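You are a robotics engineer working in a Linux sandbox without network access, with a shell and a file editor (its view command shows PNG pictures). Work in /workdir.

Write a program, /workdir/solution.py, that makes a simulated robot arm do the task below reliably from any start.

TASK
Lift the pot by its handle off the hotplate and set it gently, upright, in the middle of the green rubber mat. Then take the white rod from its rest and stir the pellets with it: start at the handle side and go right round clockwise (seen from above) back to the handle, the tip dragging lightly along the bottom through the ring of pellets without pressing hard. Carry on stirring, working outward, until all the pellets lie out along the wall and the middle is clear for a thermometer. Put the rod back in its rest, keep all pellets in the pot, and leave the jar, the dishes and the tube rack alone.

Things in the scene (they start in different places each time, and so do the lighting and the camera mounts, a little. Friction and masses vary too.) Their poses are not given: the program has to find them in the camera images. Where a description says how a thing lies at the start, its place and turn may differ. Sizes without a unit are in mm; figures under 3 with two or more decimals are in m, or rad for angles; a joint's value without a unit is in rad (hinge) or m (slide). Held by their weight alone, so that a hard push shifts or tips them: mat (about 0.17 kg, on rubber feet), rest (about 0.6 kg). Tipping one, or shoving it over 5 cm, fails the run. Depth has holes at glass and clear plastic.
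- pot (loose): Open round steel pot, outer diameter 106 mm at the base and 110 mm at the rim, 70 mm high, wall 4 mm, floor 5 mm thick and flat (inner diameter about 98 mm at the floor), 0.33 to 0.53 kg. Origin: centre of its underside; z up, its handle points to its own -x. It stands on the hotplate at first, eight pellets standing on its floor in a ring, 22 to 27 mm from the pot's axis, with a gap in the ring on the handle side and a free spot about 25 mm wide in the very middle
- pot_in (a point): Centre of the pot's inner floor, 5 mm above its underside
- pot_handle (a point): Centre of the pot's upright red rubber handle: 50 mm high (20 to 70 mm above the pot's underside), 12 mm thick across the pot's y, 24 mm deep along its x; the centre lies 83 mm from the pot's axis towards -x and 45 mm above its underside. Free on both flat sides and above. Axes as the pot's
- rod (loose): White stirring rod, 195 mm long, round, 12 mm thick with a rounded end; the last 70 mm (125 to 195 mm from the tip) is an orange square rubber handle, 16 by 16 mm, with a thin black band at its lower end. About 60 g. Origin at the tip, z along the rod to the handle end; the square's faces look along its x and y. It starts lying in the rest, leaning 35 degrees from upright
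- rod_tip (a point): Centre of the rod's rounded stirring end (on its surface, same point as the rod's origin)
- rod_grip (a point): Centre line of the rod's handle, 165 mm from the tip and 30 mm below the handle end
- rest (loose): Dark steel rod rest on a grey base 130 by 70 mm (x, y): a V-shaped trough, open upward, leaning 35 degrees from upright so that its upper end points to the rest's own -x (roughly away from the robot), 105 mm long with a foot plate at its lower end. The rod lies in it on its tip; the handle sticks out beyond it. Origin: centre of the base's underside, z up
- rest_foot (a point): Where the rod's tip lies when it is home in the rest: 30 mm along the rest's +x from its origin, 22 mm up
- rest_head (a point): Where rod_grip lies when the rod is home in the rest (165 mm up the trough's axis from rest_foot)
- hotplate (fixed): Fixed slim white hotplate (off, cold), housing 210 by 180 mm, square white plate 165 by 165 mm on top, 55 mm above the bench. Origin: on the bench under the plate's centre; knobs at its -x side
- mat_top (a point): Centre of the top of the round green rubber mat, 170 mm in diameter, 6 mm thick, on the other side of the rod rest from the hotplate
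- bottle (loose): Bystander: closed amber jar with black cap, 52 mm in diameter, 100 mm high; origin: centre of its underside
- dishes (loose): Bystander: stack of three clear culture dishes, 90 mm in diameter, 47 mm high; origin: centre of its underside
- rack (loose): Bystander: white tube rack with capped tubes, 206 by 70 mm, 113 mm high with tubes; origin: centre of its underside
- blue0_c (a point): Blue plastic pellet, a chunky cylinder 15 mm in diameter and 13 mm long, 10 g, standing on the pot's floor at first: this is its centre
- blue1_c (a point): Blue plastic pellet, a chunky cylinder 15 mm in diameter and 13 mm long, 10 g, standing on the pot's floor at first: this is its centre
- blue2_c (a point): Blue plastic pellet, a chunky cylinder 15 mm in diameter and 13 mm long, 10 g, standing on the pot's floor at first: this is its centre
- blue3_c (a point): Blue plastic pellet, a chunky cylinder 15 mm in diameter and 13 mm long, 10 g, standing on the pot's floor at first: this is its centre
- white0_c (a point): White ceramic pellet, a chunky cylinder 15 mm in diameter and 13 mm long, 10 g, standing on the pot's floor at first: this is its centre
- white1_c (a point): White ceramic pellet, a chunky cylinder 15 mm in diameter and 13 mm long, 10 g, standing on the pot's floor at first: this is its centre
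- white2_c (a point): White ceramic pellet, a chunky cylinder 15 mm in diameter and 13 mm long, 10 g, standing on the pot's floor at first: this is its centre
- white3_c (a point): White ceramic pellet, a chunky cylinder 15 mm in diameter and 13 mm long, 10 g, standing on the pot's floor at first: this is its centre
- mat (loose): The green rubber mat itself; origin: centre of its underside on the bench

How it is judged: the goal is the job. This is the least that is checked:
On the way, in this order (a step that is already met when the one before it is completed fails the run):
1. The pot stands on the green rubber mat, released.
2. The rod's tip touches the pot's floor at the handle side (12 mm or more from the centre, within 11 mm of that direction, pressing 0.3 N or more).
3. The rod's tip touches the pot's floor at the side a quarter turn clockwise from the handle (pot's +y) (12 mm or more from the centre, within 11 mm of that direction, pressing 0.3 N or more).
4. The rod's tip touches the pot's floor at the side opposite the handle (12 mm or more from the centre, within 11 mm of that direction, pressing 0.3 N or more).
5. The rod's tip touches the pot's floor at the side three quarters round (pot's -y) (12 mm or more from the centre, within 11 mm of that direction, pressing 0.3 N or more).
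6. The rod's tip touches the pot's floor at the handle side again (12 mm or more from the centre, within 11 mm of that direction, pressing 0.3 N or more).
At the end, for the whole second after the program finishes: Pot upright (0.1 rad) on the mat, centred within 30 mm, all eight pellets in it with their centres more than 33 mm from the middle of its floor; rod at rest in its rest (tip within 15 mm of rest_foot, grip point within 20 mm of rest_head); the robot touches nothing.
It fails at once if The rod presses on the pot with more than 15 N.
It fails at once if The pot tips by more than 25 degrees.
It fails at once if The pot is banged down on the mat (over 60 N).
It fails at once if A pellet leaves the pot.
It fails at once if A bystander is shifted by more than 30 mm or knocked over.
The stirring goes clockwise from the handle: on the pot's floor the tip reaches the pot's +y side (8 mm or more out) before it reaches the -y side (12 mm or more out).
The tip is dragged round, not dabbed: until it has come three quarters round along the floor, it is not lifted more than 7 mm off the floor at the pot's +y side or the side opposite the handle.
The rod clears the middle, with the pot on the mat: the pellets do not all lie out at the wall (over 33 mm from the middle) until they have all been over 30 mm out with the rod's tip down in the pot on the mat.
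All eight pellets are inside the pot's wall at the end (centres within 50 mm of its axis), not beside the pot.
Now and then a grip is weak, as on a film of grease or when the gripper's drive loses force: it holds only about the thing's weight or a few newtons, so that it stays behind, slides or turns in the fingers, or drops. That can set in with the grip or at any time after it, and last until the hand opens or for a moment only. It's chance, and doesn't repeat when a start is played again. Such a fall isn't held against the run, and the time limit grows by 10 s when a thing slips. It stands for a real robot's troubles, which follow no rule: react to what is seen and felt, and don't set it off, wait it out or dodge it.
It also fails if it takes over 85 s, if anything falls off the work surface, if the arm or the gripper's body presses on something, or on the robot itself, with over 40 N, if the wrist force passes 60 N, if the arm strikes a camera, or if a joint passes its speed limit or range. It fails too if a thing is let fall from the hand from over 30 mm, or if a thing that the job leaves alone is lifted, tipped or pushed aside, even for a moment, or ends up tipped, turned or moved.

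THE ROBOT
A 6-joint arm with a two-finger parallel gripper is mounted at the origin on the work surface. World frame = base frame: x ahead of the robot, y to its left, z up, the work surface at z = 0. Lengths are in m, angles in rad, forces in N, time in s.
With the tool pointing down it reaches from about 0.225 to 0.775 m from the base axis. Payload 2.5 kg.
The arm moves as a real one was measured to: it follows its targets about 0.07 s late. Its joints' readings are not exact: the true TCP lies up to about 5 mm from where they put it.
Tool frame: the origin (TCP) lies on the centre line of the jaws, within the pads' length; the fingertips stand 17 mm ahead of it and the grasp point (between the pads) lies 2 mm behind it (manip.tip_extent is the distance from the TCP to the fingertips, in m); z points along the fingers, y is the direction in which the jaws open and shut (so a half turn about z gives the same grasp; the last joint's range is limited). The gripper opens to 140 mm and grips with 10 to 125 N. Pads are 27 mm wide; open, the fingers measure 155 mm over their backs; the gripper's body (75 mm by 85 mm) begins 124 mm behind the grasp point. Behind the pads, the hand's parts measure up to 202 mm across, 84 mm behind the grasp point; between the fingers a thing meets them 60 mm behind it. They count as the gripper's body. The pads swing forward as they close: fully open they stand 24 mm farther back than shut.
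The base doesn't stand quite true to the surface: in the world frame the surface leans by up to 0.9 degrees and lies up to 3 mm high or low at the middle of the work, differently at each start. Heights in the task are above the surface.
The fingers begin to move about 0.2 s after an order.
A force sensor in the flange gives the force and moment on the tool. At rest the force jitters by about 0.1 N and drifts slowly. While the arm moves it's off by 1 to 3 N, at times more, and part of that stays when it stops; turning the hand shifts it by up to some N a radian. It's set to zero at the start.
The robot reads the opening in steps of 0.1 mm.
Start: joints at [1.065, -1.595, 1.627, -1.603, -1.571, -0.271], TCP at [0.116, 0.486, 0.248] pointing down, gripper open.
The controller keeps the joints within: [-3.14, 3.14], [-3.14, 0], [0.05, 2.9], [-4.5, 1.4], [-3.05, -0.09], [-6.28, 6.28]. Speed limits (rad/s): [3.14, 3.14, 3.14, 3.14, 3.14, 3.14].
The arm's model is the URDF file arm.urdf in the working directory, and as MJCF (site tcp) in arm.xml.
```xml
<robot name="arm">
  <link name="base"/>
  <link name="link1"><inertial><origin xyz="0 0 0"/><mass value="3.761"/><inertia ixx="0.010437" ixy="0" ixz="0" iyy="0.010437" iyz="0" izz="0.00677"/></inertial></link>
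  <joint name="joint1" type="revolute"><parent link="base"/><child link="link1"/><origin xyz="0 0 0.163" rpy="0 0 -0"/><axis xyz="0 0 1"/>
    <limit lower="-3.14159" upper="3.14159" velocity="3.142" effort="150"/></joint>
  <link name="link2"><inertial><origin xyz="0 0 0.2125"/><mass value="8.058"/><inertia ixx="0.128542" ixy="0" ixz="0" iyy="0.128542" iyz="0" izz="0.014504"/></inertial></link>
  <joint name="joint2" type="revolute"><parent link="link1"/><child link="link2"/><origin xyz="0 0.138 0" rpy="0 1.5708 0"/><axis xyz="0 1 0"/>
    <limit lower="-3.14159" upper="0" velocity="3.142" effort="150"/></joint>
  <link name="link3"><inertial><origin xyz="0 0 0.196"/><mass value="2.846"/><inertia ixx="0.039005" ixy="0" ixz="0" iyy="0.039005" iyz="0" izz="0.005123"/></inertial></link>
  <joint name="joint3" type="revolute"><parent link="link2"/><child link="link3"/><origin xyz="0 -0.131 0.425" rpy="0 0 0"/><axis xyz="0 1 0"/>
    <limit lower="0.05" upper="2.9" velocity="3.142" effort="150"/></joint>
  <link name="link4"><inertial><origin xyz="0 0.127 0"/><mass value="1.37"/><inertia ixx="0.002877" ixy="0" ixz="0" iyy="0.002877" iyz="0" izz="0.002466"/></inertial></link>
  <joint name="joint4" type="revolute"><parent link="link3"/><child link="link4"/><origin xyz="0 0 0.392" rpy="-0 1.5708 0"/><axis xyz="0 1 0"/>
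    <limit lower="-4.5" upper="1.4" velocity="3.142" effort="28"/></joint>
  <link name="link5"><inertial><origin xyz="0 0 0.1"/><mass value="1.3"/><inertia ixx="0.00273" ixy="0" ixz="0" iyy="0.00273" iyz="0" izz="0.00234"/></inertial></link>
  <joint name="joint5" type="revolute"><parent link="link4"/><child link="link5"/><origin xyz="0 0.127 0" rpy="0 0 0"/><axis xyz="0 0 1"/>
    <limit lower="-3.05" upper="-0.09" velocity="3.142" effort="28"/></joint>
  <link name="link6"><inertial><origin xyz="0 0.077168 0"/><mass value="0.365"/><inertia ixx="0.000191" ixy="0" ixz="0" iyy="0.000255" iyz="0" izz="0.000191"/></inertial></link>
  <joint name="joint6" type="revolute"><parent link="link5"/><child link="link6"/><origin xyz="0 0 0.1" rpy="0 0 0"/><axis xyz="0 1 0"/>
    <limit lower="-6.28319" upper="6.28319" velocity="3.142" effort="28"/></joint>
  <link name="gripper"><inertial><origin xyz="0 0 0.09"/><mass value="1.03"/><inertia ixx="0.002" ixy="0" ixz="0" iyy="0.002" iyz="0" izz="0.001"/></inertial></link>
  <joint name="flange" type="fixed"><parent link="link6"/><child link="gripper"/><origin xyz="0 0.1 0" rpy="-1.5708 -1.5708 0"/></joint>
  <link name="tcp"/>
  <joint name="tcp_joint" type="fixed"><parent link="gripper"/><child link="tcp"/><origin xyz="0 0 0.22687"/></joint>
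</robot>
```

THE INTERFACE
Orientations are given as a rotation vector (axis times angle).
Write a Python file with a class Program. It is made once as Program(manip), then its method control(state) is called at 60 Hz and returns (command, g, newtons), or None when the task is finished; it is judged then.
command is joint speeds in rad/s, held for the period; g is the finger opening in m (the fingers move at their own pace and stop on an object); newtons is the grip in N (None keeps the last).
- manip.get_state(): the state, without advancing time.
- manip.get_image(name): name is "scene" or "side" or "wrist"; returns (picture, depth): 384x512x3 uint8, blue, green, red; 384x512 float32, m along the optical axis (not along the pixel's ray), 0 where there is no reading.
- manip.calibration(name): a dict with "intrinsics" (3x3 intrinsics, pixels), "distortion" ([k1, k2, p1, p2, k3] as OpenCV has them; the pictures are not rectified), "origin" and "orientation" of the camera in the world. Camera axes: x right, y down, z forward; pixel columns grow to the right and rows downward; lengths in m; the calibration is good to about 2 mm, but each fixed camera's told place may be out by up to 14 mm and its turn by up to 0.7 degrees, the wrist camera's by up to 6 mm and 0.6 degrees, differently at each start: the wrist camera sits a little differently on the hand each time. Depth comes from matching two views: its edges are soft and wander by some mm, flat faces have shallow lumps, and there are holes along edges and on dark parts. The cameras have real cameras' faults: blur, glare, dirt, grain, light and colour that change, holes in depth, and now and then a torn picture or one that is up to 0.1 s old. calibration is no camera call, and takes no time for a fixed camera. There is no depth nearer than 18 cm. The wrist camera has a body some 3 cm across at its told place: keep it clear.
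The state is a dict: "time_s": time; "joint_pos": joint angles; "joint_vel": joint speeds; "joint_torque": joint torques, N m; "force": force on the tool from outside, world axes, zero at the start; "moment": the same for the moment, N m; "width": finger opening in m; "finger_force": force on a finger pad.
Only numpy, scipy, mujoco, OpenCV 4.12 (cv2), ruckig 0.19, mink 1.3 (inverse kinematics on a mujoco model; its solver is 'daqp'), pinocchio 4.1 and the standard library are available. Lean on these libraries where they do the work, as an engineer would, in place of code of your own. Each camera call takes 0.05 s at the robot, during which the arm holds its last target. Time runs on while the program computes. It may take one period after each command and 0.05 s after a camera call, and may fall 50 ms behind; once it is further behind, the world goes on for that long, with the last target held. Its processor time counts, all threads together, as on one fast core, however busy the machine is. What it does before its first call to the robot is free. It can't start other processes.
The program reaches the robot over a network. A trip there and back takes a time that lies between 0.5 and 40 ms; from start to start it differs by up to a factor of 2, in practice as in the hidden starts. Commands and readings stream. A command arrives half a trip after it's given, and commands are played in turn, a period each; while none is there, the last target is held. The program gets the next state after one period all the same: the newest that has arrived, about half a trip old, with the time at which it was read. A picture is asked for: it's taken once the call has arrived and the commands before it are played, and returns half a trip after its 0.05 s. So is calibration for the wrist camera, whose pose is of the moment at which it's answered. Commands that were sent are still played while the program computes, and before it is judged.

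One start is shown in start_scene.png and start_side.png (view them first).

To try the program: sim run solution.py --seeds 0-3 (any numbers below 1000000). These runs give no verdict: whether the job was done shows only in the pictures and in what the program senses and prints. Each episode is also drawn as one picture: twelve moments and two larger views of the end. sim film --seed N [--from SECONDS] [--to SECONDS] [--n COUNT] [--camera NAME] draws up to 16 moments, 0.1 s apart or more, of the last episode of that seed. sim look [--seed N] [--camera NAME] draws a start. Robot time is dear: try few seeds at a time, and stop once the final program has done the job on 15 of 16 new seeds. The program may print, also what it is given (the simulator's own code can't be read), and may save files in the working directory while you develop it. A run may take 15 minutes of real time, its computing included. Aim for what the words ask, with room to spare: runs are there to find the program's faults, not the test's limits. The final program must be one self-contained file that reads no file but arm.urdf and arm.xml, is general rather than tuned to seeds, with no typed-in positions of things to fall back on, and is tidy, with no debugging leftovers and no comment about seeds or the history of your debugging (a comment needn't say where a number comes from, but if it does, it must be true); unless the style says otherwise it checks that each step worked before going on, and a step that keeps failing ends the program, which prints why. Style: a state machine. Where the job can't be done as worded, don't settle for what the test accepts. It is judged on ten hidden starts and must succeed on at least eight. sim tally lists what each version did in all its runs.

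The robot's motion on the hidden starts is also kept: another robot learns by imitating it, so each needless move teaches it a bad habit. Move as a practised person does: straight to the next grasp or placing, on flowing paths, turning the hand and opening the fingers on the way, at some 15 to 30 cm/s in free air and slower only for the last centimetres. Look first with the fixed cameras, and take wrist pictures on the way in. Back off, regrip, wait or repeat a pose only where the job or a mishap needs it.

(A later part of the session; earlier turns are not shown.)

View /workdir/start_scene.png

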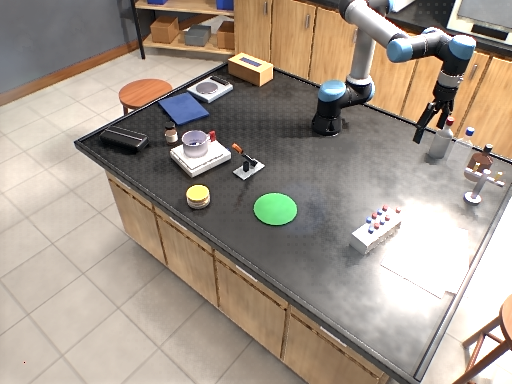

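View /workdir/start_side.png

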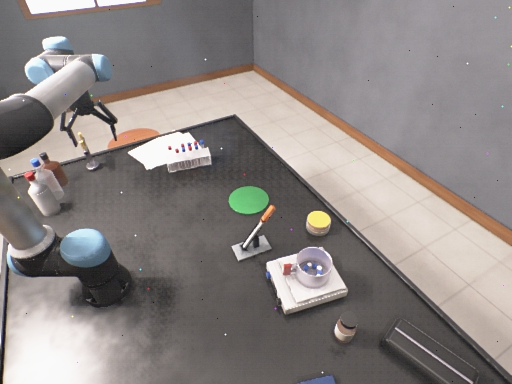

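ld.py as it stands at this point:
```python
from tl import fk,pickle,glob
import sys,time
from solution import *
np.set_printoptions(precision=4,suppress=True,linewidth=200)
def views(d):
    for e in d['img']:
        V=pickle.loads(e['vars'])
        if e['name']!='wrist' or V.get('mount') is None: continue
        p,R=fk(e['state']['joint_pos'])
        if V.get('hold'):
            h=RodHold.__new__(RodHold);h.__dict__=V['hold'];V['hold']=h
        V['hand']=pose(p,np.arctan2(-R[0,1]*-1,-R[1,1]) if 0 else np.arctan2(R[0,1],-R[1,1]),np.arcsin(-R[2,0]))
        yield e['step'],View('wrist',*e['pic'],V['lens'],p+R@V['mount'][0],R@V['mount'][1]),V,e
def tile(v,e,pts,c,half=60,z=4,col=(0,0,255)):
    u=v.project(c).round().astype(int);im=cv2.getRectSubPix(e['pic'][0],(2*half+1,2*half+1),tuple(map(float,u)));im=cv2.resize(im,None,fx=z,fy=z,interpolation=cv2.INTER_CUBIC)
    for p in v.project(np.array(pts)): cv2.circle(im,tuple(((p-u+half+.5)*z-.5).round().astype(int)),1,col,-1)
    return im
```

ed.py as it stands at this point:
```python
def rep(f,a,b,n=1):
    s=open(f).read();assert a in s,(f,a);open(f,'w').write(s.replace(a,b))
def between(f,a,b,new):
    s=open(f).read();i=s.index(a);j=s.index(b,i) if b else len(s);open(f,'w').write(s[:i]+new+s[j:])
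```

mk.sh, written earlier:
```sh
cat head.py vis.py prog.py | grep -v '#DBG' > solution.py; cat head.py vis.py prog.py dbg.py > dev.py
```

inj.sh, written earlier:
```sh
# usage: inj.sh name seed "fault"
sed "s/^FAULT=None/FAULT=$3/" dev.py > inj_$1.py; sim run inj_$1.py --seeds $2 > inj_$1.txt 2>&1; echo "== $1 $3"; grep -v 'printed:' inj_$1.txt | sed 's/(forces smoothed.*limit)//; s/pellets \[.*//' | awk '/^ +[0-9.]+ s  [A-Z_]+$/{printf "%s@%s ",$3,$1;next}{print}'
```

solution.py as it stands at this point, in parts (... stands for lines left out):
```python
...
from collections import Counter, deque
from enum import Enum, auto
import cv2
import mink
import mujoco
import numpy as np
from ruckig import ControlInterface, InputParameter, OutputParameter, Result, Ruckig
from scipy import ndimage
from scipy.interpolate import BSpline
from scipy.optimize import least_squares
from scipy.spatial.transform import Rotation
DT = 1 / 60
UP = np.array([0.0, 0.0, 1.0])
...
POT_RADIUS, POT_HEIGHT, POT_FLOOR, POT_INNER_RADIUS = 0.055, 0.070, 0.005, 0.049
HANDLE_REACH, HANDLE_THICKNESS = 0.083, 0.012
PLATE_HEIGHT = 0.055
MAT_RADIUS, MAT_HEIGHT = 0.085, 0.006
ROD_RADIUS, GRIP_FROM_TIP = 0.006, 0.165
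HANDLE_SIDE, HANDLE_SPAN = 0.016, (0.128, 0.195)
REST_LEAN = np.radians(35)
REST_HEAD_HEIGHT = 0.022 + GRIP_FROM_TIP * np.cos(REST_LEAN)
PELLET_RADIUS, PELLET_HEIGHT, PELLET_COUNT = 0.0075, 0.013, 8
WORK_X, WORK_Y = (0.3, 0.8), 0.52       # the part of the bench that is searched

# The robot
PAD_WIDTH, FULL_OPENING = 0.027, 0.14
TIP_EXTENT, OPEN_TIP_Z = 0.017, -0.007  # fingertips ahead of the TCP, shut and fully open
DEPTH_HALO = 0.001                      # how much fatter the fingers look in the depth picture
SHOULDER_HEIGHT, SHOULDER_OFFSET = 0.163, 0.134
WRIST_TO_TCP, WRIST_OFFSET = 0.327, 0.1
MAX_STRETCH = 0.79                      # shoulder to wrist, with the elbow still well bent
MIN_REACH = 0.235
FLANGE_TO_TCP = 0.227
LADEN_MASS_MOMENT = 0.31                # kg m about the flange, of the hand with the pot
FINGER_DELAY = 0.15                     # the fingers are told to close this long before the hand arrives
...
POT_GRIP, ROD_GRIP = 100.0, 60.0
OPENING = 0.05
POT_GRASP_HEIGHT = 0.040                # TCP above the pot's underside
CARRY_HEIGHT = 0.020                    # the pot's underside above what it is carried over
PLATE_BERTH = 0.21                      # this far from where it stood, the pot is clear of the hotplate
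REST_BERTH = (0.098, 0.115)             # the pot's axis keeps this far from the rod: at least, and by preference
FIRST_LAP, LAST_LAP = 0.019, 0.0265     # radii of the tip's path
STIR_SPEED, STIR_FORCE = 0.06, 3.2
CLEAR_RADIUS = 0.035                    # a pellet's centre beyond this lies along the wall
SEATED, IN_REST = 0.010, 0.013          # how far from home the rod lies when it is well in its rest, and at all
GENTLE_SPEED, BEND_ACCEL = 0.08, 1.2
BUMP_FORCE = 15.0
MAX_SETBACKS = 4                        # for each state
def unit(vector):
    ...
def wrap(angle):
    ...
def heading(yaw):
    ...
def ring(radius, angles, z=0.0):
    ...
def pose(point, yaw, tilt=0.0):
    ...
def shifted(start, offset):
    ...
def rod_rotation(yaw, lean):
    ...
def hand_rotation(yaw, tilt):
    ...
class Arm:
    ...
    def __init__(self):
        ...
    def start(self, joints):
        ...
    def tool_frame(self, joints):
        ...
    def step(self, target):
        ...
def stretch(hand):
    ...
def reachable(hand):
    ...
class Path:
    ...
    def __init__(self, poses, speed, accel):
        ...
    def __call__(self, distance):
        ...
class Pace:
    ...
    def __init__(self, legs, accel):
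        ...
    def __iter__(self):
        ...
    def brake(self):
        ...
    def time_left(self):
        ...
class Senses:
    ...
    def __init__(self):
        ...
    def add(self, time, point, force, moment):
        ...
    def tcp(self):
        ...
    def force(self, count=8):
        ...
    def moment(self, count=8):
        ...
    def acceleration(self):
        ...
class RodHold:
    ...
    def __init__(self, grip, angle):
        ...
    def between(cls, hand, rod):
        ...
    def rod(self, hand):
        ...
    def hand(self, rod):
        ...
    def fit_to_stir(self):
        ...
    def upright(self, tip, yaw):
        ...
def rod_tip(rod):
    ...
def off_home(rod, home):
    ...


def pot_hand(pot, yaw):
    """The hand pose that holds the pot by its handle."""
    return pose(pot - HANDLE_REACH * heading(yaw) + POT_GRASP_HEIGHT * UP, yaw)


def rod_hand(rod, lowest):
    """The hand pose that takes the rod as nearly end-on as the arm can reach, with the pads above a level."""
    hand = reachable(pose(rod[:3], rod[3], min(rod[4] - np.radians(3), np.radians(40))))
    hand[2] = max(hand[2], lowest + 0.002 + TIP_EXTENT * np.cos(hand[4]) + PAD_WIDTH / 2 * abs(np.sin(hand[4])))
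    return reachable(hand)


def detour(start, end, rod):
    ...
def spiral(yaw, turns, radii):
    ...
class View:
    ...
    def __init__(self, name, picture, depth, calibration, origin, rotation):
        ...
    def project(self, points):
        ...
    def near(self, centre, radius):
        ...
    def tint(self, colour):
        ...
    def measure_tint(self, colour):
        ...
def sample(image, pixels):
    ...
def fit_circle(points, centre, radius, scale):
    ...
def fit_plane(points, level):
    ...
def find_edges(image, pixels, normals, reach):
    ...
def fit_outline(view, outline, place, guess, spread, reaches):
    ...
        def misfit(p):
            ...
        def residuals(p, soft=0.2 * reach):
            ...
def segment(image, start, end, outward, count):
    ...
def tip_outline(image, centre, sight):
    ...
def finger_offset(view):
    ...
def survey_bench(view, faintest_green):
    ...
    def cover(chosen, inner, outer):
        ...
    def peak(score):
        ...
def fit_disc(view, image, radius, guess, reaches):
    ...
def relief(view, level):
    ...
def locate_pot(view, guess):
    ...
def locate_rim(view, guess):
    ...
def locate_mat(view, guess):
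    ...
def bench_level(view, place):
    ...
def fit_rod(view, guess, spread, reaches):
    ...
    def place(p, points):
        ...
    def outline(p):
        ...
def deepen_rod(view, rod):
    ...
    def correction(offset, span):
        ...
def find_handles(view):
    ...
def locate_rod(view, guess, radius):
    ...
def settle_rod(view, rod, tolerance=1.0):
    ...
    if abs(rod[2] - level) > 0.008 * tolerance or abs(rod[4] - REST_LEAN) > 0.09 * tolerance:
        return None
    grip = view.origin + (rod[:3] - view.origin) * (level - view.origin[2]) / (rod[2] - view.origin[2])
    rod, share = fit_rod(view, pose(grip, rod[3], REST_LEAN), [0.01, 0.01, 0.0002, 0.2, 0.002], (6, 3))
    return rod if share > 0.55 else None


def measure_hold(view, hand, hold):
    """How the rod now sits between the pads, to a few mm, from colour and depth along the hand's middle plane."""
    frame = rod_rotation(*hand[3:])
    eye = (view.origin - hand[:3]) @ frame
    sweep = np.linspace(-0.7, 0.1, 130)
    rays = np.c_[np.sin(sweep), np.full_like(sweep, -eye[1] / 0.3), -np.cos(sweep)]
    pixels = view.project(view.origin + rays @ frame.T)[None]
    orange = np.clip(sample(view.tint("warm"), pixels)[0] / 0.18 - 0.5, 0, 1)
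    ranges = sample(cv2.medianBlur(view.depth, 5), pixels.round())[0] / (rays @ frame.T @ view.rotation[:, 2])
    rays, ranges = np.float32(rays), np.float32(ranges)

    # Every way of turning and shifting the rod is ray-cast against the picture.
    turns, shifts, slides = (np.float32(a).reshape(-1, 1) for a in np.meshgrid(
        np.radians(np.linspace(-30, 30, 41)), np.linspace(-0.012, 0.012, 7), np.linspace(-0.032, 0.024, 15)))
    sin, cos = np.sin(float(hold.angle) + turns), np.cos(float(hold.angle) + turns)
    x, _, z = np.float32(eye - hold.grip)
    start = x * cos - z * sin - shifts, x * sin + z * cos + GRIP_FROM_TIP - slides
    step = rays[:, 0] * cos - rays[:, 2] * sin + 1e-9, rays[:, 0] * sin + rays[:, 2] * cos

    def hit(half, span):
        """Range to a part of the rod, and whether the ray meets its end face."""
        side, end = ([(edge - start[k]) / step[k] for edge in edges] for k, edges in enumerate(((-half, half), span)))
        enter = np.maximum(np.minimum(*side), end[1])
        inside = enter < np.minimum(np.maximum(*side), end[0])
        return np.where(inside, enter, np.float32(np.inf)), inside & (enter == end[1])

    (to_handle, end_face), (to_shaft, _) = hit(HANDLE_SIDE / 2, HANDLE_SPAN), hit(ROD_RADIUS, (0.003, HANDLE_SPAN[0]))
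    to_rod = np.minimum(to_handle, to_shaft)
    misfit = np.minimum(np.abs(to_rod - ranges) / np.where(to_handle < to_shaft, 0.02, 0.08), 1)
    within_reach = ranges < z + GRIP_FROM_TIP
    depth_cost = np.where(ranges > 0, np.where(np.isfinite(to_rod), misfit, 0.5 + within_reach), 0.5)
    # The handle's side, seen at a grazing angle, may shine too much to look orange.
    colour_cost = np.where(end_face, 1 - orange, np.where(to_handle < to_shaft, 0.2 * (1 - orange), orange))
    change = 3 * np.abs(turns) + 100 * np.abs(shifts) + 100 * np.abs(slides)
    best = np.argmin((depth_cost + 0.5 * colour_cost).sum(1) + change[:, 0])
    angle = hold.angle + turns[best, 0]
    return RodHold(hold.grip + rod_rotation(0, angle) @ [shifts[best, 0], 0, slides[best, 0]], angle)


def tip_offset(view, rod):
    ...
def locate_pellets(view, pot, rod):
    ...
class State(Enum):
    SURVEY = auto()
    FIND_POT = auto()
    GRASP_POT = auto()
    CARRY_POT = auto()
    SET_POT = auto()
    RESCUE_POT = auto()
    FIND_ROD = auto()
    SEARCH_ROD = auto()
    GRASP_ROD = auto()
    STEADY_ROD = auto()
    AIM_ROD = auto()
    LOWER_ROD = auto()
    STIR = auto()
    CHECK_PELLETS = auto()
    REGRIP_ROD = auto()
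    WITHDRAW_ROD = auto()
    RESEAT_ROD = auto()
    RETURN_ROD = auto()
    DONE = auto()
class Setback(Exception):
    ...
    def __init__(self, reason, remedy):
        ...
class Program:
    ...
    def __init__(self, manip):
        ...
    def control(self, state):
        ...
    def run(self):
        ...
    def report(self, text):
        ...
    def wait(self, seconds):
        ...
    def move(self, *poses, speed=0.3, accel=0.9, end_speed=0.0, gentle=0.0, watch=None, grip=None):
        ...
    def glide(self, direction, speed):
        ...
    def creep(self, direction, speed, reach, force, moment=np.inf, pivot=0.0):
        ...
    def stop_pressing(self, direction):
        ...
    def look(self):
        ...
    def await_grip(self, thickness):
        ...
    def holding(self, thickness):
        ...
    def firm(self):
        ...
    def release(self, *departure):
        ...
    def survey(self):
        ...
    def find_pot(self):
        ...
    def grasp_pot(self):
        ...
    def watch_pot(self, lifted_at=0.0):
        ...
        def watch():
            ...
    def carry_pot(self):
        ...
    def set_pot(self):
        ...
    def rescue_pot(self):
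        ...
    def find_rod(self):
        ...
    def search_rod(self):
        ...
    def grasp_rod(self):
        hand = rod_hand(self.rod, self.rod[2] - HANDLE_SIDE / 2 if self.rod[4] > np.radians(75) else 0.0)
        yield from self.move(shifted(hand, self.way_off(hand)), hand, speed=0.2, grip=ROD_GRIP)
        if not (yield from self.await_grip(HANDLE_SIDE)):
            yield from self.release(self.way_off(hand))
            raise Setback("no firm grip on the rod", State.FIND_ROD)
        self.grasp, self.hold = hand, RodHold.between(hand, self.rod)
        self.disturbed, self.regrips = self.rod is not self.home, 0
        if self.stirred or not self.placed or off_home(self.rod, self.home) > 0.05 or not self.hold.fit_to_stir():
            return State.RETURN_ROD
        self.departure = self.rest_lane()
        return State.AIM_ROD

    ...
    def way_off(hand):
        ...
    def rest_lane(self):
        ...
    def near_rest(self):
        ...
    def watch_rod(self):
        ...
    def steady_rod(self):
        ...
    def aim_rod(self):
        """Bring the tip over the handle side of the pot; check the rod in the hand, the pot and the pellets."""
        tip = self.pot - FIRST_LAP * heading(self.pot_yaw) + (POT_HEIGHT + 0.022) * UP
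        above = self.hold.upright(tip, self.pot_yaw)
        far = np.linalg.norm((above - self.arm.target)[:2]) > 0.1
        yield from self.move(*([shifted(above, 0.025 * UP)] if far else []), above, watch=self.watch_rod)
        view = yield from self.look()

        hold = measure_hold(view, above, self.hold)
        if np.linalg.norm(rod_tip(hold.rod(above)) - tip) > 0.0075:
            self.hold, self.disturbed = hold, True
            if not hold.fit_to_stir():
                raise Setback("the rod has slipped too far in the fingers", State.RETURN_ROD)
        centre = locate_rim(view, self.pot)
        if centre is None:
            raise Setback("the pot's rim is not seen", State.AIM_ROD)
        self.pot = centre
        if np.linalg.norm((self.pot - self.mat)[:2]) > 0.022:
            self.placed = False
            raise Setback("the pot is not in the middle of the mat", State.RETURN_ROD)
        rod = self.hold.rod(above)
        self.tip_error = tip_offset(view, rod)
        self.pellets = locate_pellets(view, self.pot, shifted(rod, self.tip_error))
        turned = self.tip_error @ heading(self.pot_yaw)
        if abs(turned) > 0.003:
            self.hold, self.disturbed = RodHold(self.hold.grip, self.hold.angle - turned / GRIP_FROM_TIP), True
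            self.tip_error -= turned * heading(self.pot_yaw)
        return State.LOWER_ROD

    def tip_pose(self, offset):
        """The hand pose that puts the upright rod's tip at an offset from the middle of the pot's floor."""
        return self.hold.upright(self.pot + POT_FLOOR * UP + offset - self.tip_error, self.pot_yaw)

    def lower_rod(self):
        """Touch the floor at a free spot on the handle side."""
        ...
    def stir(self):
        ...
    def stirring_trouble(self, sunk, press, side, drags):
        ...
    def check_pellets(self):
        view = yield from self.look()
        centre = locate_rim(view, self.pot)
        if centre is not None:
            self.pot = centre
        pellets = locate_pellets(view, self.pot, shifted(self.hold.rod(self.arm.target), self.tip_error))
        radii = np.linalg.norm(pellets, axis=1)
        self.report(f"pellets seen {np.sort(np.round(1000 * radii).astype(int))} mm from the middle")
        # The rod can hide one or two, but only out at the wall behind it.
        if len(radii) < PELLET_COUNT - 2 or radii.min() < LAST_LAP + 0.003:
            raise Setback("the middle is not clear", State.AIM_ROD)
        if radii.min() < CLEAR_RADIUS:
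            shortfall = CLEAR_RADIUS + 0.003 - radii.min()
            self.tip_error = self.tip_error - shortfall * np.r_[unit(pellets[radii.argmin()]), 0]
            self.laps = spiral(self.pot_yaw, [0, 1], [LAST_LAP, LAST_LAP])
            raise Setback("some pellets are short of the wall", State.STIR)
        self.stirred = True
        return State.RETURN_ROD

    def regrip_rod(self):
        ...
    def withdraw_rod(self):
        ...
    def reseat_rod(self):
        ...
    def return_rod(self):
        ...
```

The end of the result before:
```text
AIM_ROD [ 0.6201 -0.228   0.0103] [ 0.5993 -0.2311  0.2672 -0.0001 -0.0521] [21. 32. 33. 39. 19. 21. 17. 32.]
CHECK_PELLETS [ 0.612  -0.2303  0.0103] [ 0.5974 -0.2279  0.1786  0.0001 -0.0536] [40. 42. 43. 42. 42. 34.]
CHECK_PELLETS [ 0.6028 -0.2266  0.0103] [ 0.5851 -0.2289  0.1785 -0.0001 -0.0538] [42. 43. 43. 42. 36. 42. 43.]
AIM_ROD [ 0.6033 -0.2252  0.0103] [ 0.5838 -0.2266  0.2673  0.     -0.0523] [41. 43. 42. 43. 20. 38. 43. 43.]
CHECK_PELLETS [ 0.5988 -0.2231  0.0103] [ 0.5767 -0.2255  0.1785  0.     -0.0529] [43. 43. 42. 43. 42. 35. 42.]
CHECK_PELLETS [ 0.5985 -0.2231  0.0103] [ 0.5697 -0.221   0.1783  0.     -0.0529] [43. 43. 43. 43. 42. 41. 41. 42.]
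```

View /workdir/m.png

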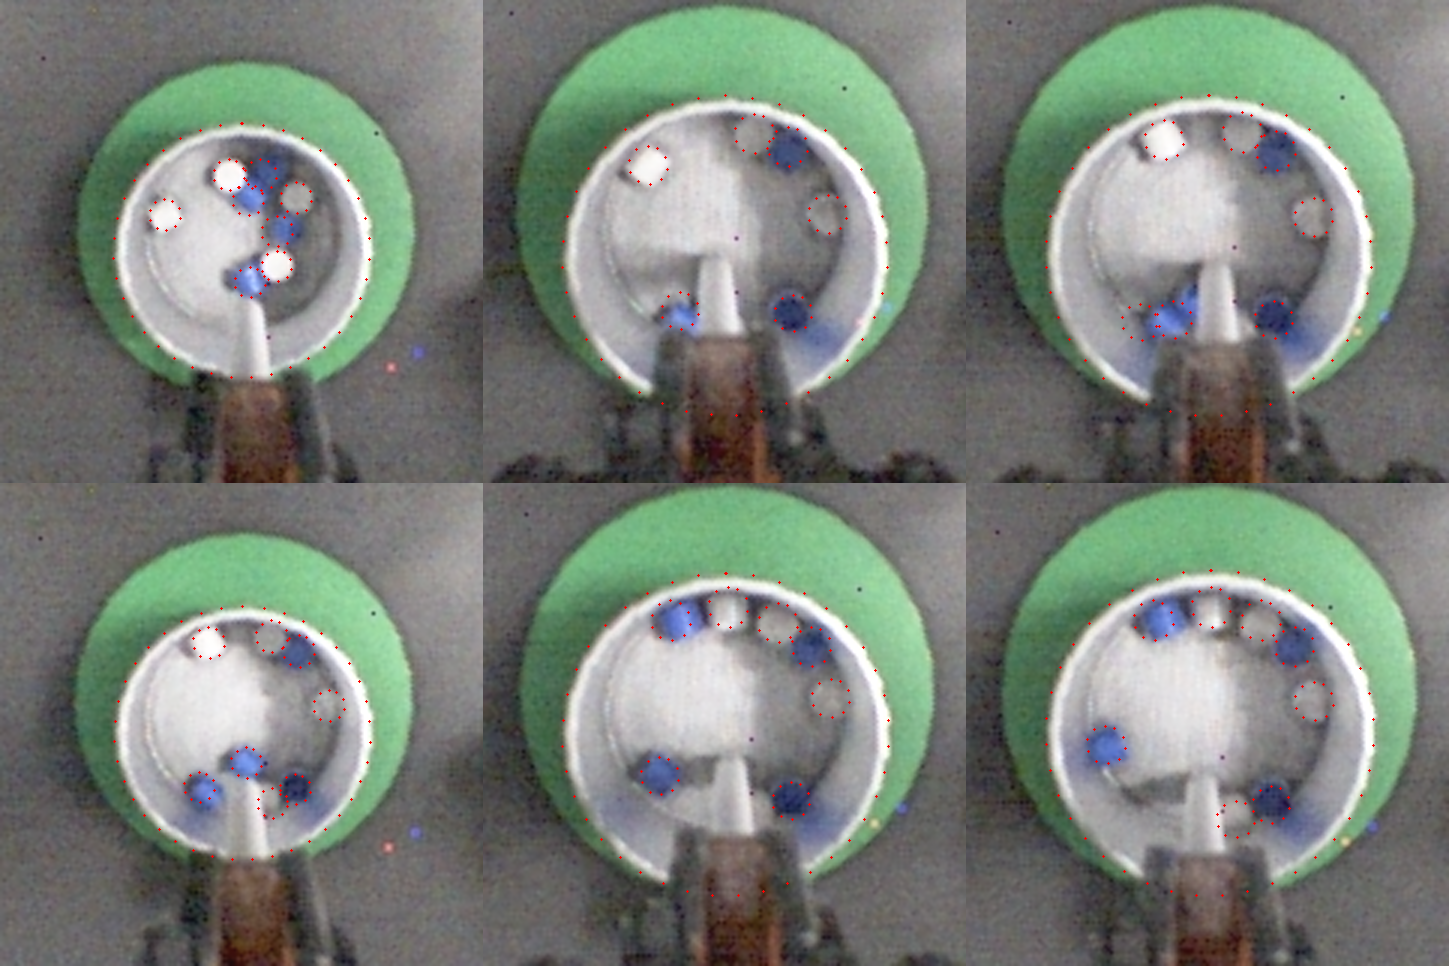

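```bash
cd /workdir && cat > a30.py <<'E'
from ld import *
for f in sorted(glob.glob('old/r_1[56]*')+glob.glob('data/r_*')):
    d=pickle.load(open(f,'rb'));o=[];last=None
    for step,v,V,e in views(d):
        if step=='CHECK_PELLETS':
            c=locate_rim(v,V['pot'])
            if c is not None:o.append(np.round(1e3*(c-V['pot'])[:2]))
    tr=np.array(d['trace'])
    if o: print(f[-13:-4],any('RESCUE' in t for _,t in d['txt']),*o,'out max %.1f drag max %.1f give %.1f'%(tr[:,2].max(),tr[:,3].max(),1e3*tr[:,5].max()),[t[13:-18] for _,t in d['txt'] if 'pellets seen' in t][0])
d=pickle.load(open('data/r_169706683.pkl','rb'));tr=np.array(d['trace'])
im=np.full((700,1500,3),255,np.uint8)
for k,c,s in((1,(0,0,0),60),(2,(0,0,255),60),(3,(255,0,0),60),(5,(0,160,0),60000)):
    cv2.polylines(im,[np.c_[np.arange(len(tr))*1500/len(tr),550-tr[:,k]*s].astype(np.int32)],False,c)
for y in range(-2,9): cv2.line(im,(0,550-60*y),(1500,550-60*y),(220,220,220))
cv2.imwrite('m.png',im)
E
python a30.py
```

View /workdir/m.png

```text
169706683 True [-8. -2.] [-9.  4.] [-4.  2.] [-0. -0.] out max 5.4 drag max 5.4 give 5.0 [34 40 42 42 42 43] 
169721307 False [-0.  0.] [ 0. -0.] out max 4.5 drag max 2.1 give 2.2 [35 38 38 39 39 39 40 42] 
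169868522 False [-0. -0.] [-0. -0.] out max 2.6 drag max 2.2 give 1.1 [35 38 39 40 40 41 41 41] 
151577503 False [-0. -0.] [ 0. -0.] out max 3.9 drag max 2.8 give 2.3 [35 35 37 40 40 41 41 42] 
154164505 False [1. 1.] out max 0.9 drag max 2.0 give 0.0 [37 38 38 38 39 40 40 41] 
154172778 False [-0. -0.] out max 0.6 drag max 1.6 give 0.0 [37 38 39 39 39 41 41 41] 
154203543 False [-0.  0.] out max 0.9 drag max 2.1 give 0.0 [38 39 39 39 40 40 41 41] 
154269725 True [-0.  0.] out max 0.9 drag max 2.6 give 0.0 [38 38 39 40 40 41 41 42] 
155253589 False [ 0. -0.] out max 0.9 drag max 2.3 give 0.0 [37 37 38 38 40 40 40 40] 
155264089 False [-0. -1.] out max 0.7 drag max 2.1 give 0.0 [38 38 38 39 39 40 40 43] 
155264767 False [ 0. -1.] out max 0.7 drag max 2.0 give 0.0 [37 38 39 39 40 41 42 42] 
155331330 False [-1.  0.] out max 0.8 drag max 1.9 give 0.0 [38 38 39 39 40 40 41 41] 
157146395 False [-0.  0.] out max 0.9 drag max 2.2 give 0.0 [37 39 39 39 39 40 40 41] 
158001123 True [-0. -0.] [-0. -0.] [-0. -0.] [-0. -0.] out max 6.6 drag max 3.6 give 4.2 [ 8 15 31 40 40 42 42 42] 
159514707 False [-0.  0.] out max 0.8 drag max 2.2 give 0.0 [37 38 39 39 39 39 40 41] 
159584385 False [-1. -0.] out max 0.9 drag max 2.2 give 0.0 [37 38 38 39 39 39 40 42] 
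160916441 False [-0. -0.] out max 1.0 drag max 2.4 give 0.0 [37 40 40 40 40 40 43 43] 
160934860 False [ 0. -0.] out max 0.6 drag max 1.7 give 0.0 [37 38 38 38 39 39 40 43] 
161015437 False [-1. -0.] out max 0.8 drag max 2.1 give 0.0 [37 39 39 39 39 39 40 42] 
162042573 True [-1.  1.] out max 0.5 drag max 1.5 give 0.0 [37 39 39 39 41 42 42 42] 
162101696 True [ 0. -1.] out max 0.6 drag max 1.9 give 0.0 [38 38 38 39 39 40 40 42] 
162137792 False [-1. -0.] out max 0.7 drag max 1.9 give 0.0 [37 38 38 39 39 40 40 42] 
162239769 True [-0.  1.] out max 0.6 drag max 2.0 give 0.0 [37 39 40 40 40 40 40 42] 
163656328 True [0. 0.] out max 0.8 drag max 2.2 give 0.0 [37 37 38 40 40 40 40 42] 
163671714 False [-1. -1.] out max 0.8 drag max 2.1 give 0.0 [37 38 38 39 39 40 41 43] 
164899053 True [-0.  0.] out max 0.9 drag max 2.3 give 0.0 [38 39 39 39 40 40 42 43] 
165003128 False [ 1. -0.] out max 0.7 drag max 1.9 give 0.0 [38 39 39 39 40 41 41 43] 
165108479 False [-0.  0.] out max 0.6 drag max 1.9 give 0.0 [37 39 39 39 40 40 41 42] 
165281009 False [-0. -0.] out max 1.0 drag max 2.5 give 0.0 [38 38 39 40 40 41 41 43] 
167705269 False [-1. -1.] out max 0.9 drag max 2.5 give 0.0 [36 38 38 39 40 41 42 43] 
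167710979 False [-1.  0.] out max 0.6 drag max 1.9 give 0.0 [38 38 39 39 40 42 42 43] 
167728718 False [-0.  0.] out max 0.8 drag max 2.3 give 0.0 [36 38 39 39 39 39 40 42] 
167790650 False [-0. -0.] [-0.  0.] out max 4.2 drag max 2.1 give 2.5 [34 38 39 40 41 42 42 43]
```

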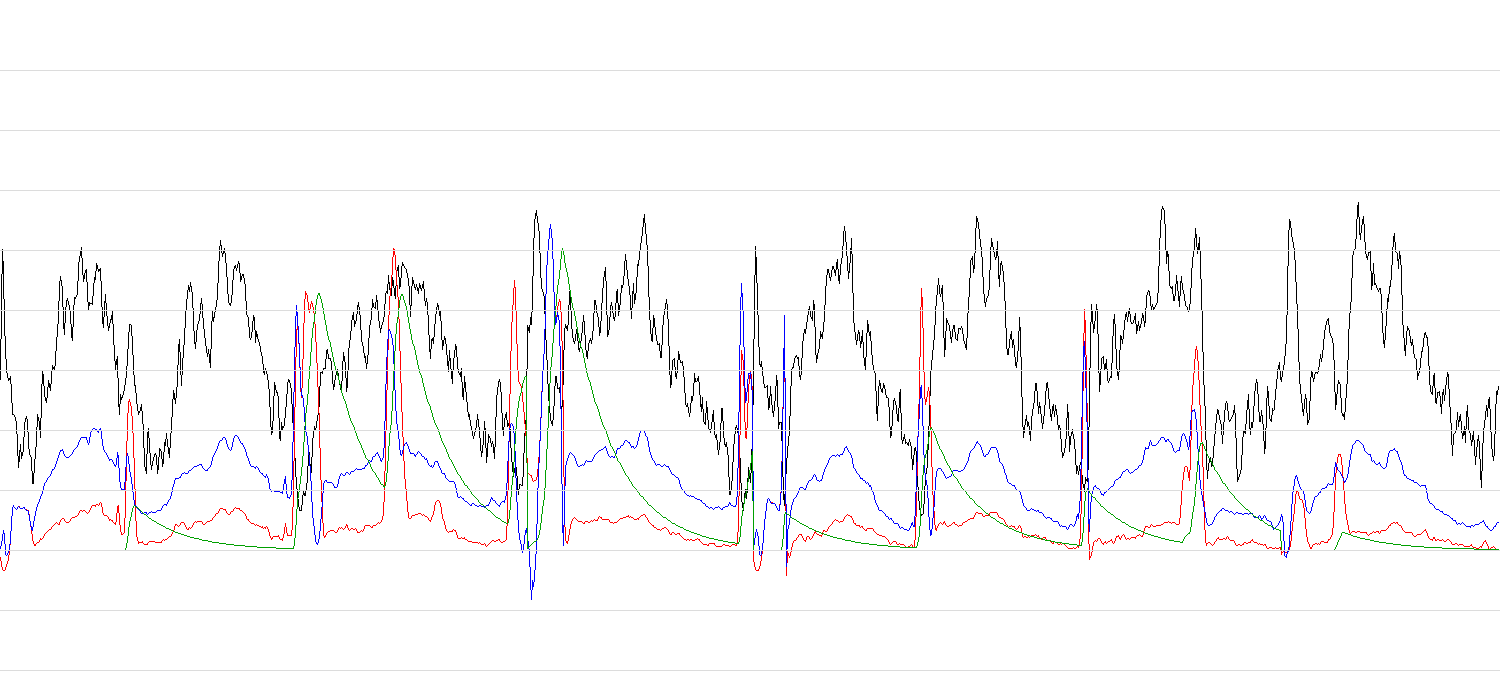

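```bash
cd /workdir && cat > e34.py <<'E'
from ed import *
H,V,P='head.py','vis.py','prog.py'
rep(H,'''DEPTH_HALO =''','''HAND_PROFILE = (0.03, 0.05, 0.09, 0.15), (0.04, 0.045, 0.075, 0.07)  # behind the TCP: half the width, when part open
DEPTH_HALO =''')
rep(V,'''def measure_hold(''','''def blocked(view, hand):
    """Whether something stands where the backs of the fingers would come down on their way to a hand pose."""
    points = view.points[view.near(hand, 0.15) & (view.depth > 0.26)]
    along, across, back = ((points - hand[:3] - np.linspace(0, 0.08, 5)[:, None, None] * UP) @ rod_rotation(*hand[3:])).T
    inside = (np.abs(along) < 0.02) & (np.abs(across) > 0.025) & (np.abs(across) < np.interp(back, *HAND_PROFILE, 0, 0))
    return inside.any(1).sum() > 60


def measure_hold(''')
rep(H,'''def rod_hand(rod, lowest):
    """The hand pose that takes the rod as nearly end-on as the arm can reach, with the pads above a level."""
''','''def rod_hand(rod):
    """The hand pose that takes the rod as nearly end-on as the arm can reach, with the pads above what it lies on."""
    lowest = rod[2] - HANDLE_SIDE / 2 if rod[4] > np.radians(75) else 0.0
''')
rep(P,"rod_hand(self.rod, self.rod[2] - HANDLE_SIDE / 2 if self.rod[4] > np.radians(75) else 0.0)","rod_hand(self.rod)")
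rep(P,'''        fussy = ''','''        if off_home(rod, self.home) > 0.05 and blocked(view, rod_hand(rod)):
            raise Setback("the rod lies too close to something for the hand to reach it", State.FIND_ROD)
        fussy = ''')
rep(P,'''        if np.linalg.norm((self.pot - self.mat)[:2]) > 0.022:
            self.placed = False
            raise Setback("the pot is not in the middle of the mat", State.RETURN_ROD)
''','''        self.check_centred(view)
''')
rep(P,'''            self.pot = centre
        pellets =''','''            self.pot = centre
        self.check_centred(view)
        pellets =''')
rep(P,'''    def tip_pose(self''','''    def check_centred(self, view):
        if np.linalg.norm((self.pot - self.mat)[:2]) > 0.012:
            # Wedged pellets can shove the pot, and the mat along with it.
            mat = locate_mat(view, self.mat)
            self.mat = self.mat if mat is None else mat
        if np.linalg.norm((self.pot - self.mat)[:2]) > 0.022:
            self.placed = False
            raise Setback("the pot is not in the middle of the mat", State.RETURN_ROD)

    def tip_pose(self''')
E
python e34.py; sh mk.sh; awk 'length>120{print FNR": "$0}' solution.py
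cat > a31.py <<'E'
from ld import *
for f in sorted(glob.glob('old/r_1[56]*')+glob.glob('data/r_*')):
    d=pickle.load(open(f,'rb'));o=[]
    for step,v,V,e in views(d):
        if step=='FIND_ROD' and V['home'] is not None:
            r=locate_rod(v,V['rod'],.08)
            if r is not None and off_home(r,V['home'])>.05: o.append((round(r[4],2),blocked(v,rod_hand(r))))
        if step=='CHECK_PELLETS' and '169706683' in f:
            m=locate_mat(v,V['mat']);o.append(None if m is None else (m-V['mat'],locate_rim(v,V['pot'])-m))
    if o: print(f,*o,d['txt'][-1][1][:20])
E
python a31.py;  sh inj.sh c 24 "('AIM_ROD',1.0,0.2,0.03)"
```

```text
678:     along, across, back = ((points - hand[:3] - np.linspace(0, 0.08, 5)[:, None, None] * UP) @ rod_rotation(*hand[3:])).T
data/r_169706683.pkl (array([-0.0022,  0.0011, -0.0006]), array([-0.0041, -0.0004,  0.0008])) (array([-0.011 ,  0.0048, -0.0007]), array([-0.0045, -0.0003,  0.0009])) (array([-0.0149,  0.0077, -0.0007]), array([-0.0047,  0.0002,  0.0009])) (array([-0.0148,  0.0077, -0.0007]), array([-0.005 ,  0.0003,  0.0009])) finished: the pot is
data/r_169721307.pkl (np.float64(1.58), np.False_) finished: the pot is
data/r_169868522.pkl (np.float64(1.97), np.False_) finished: the pot is
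old/r_156402742.pkl (np.float64(2.27), np.True_) (np.float64(2.27), np.True_) giving up, SEARCH_RO
old/r_159584385.pkl (np.float64(1.53), np.False_) giving up, FIND_ROD 
old/r_159704320.pkl (np.float64(1.55), np.False_) giving up, SEARCH_RO
old/r_160916441.pkl (np.float64(1.56), np.False_) finished: the pot is
old/r_160934860.pkl (np.float64(1.55), np.False_) finished: the pot is
old/r_161015437.pkl (np.float64(1.54), np.False_) (np.float64(1.53), np.False_) finished: the pot is
old/r_162137792.pkl (np.float64(1.54), np.False_) finished: the pot is
== c ('AIM_ROD',1.0,0.2,0.03)
seed 24: ran (22.16 s, 0.67 s of it while the program computed)
  peaks : {'wrist_N': 5.96, 'joint_speed': 0.36}
SURVEY@0.0 FIND_POT@0.2 GRASP_POT@3.3 CARRY_POT@4.5 SET_POT@7.2 FIND_ROD@9.2      11.0 s  rod [0.5304 0.0953 0.1542 0.137  0.6104] tip off [0. 0. 0.]
GRASP_ROD@11.0 AIM_ROD@12.5      13.9 s  setback: the grip on the rod has weakened
STEADY_ROD@13.9 RESEAT_ROD@14.0      14.7 s  setback: the rod slipped out of the fingers
SEARCH_ROD@14.7      15.8 s  setback: the dropped rod is not seen
SEARCH_ROD@15.8      16.8 s  setback: the dropped rod is not seen
SEARCH_ROD@16.8      18.0 s  setback: the dropped rod is not seen
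SEARCH_ROD@18.0      19.5 s  setback: the dropped rod is not seen
SEARCH_ROD@19.5      20.6 s  giving up, SEARCH_ROD keeps failing: the dropped rod is not seen
    saved data/r_171191732.pkl
seed 24 drawn, picture: /workdir/pics/film_61_24.png
1 run
```

View /workdir/pics/film_61_24.png

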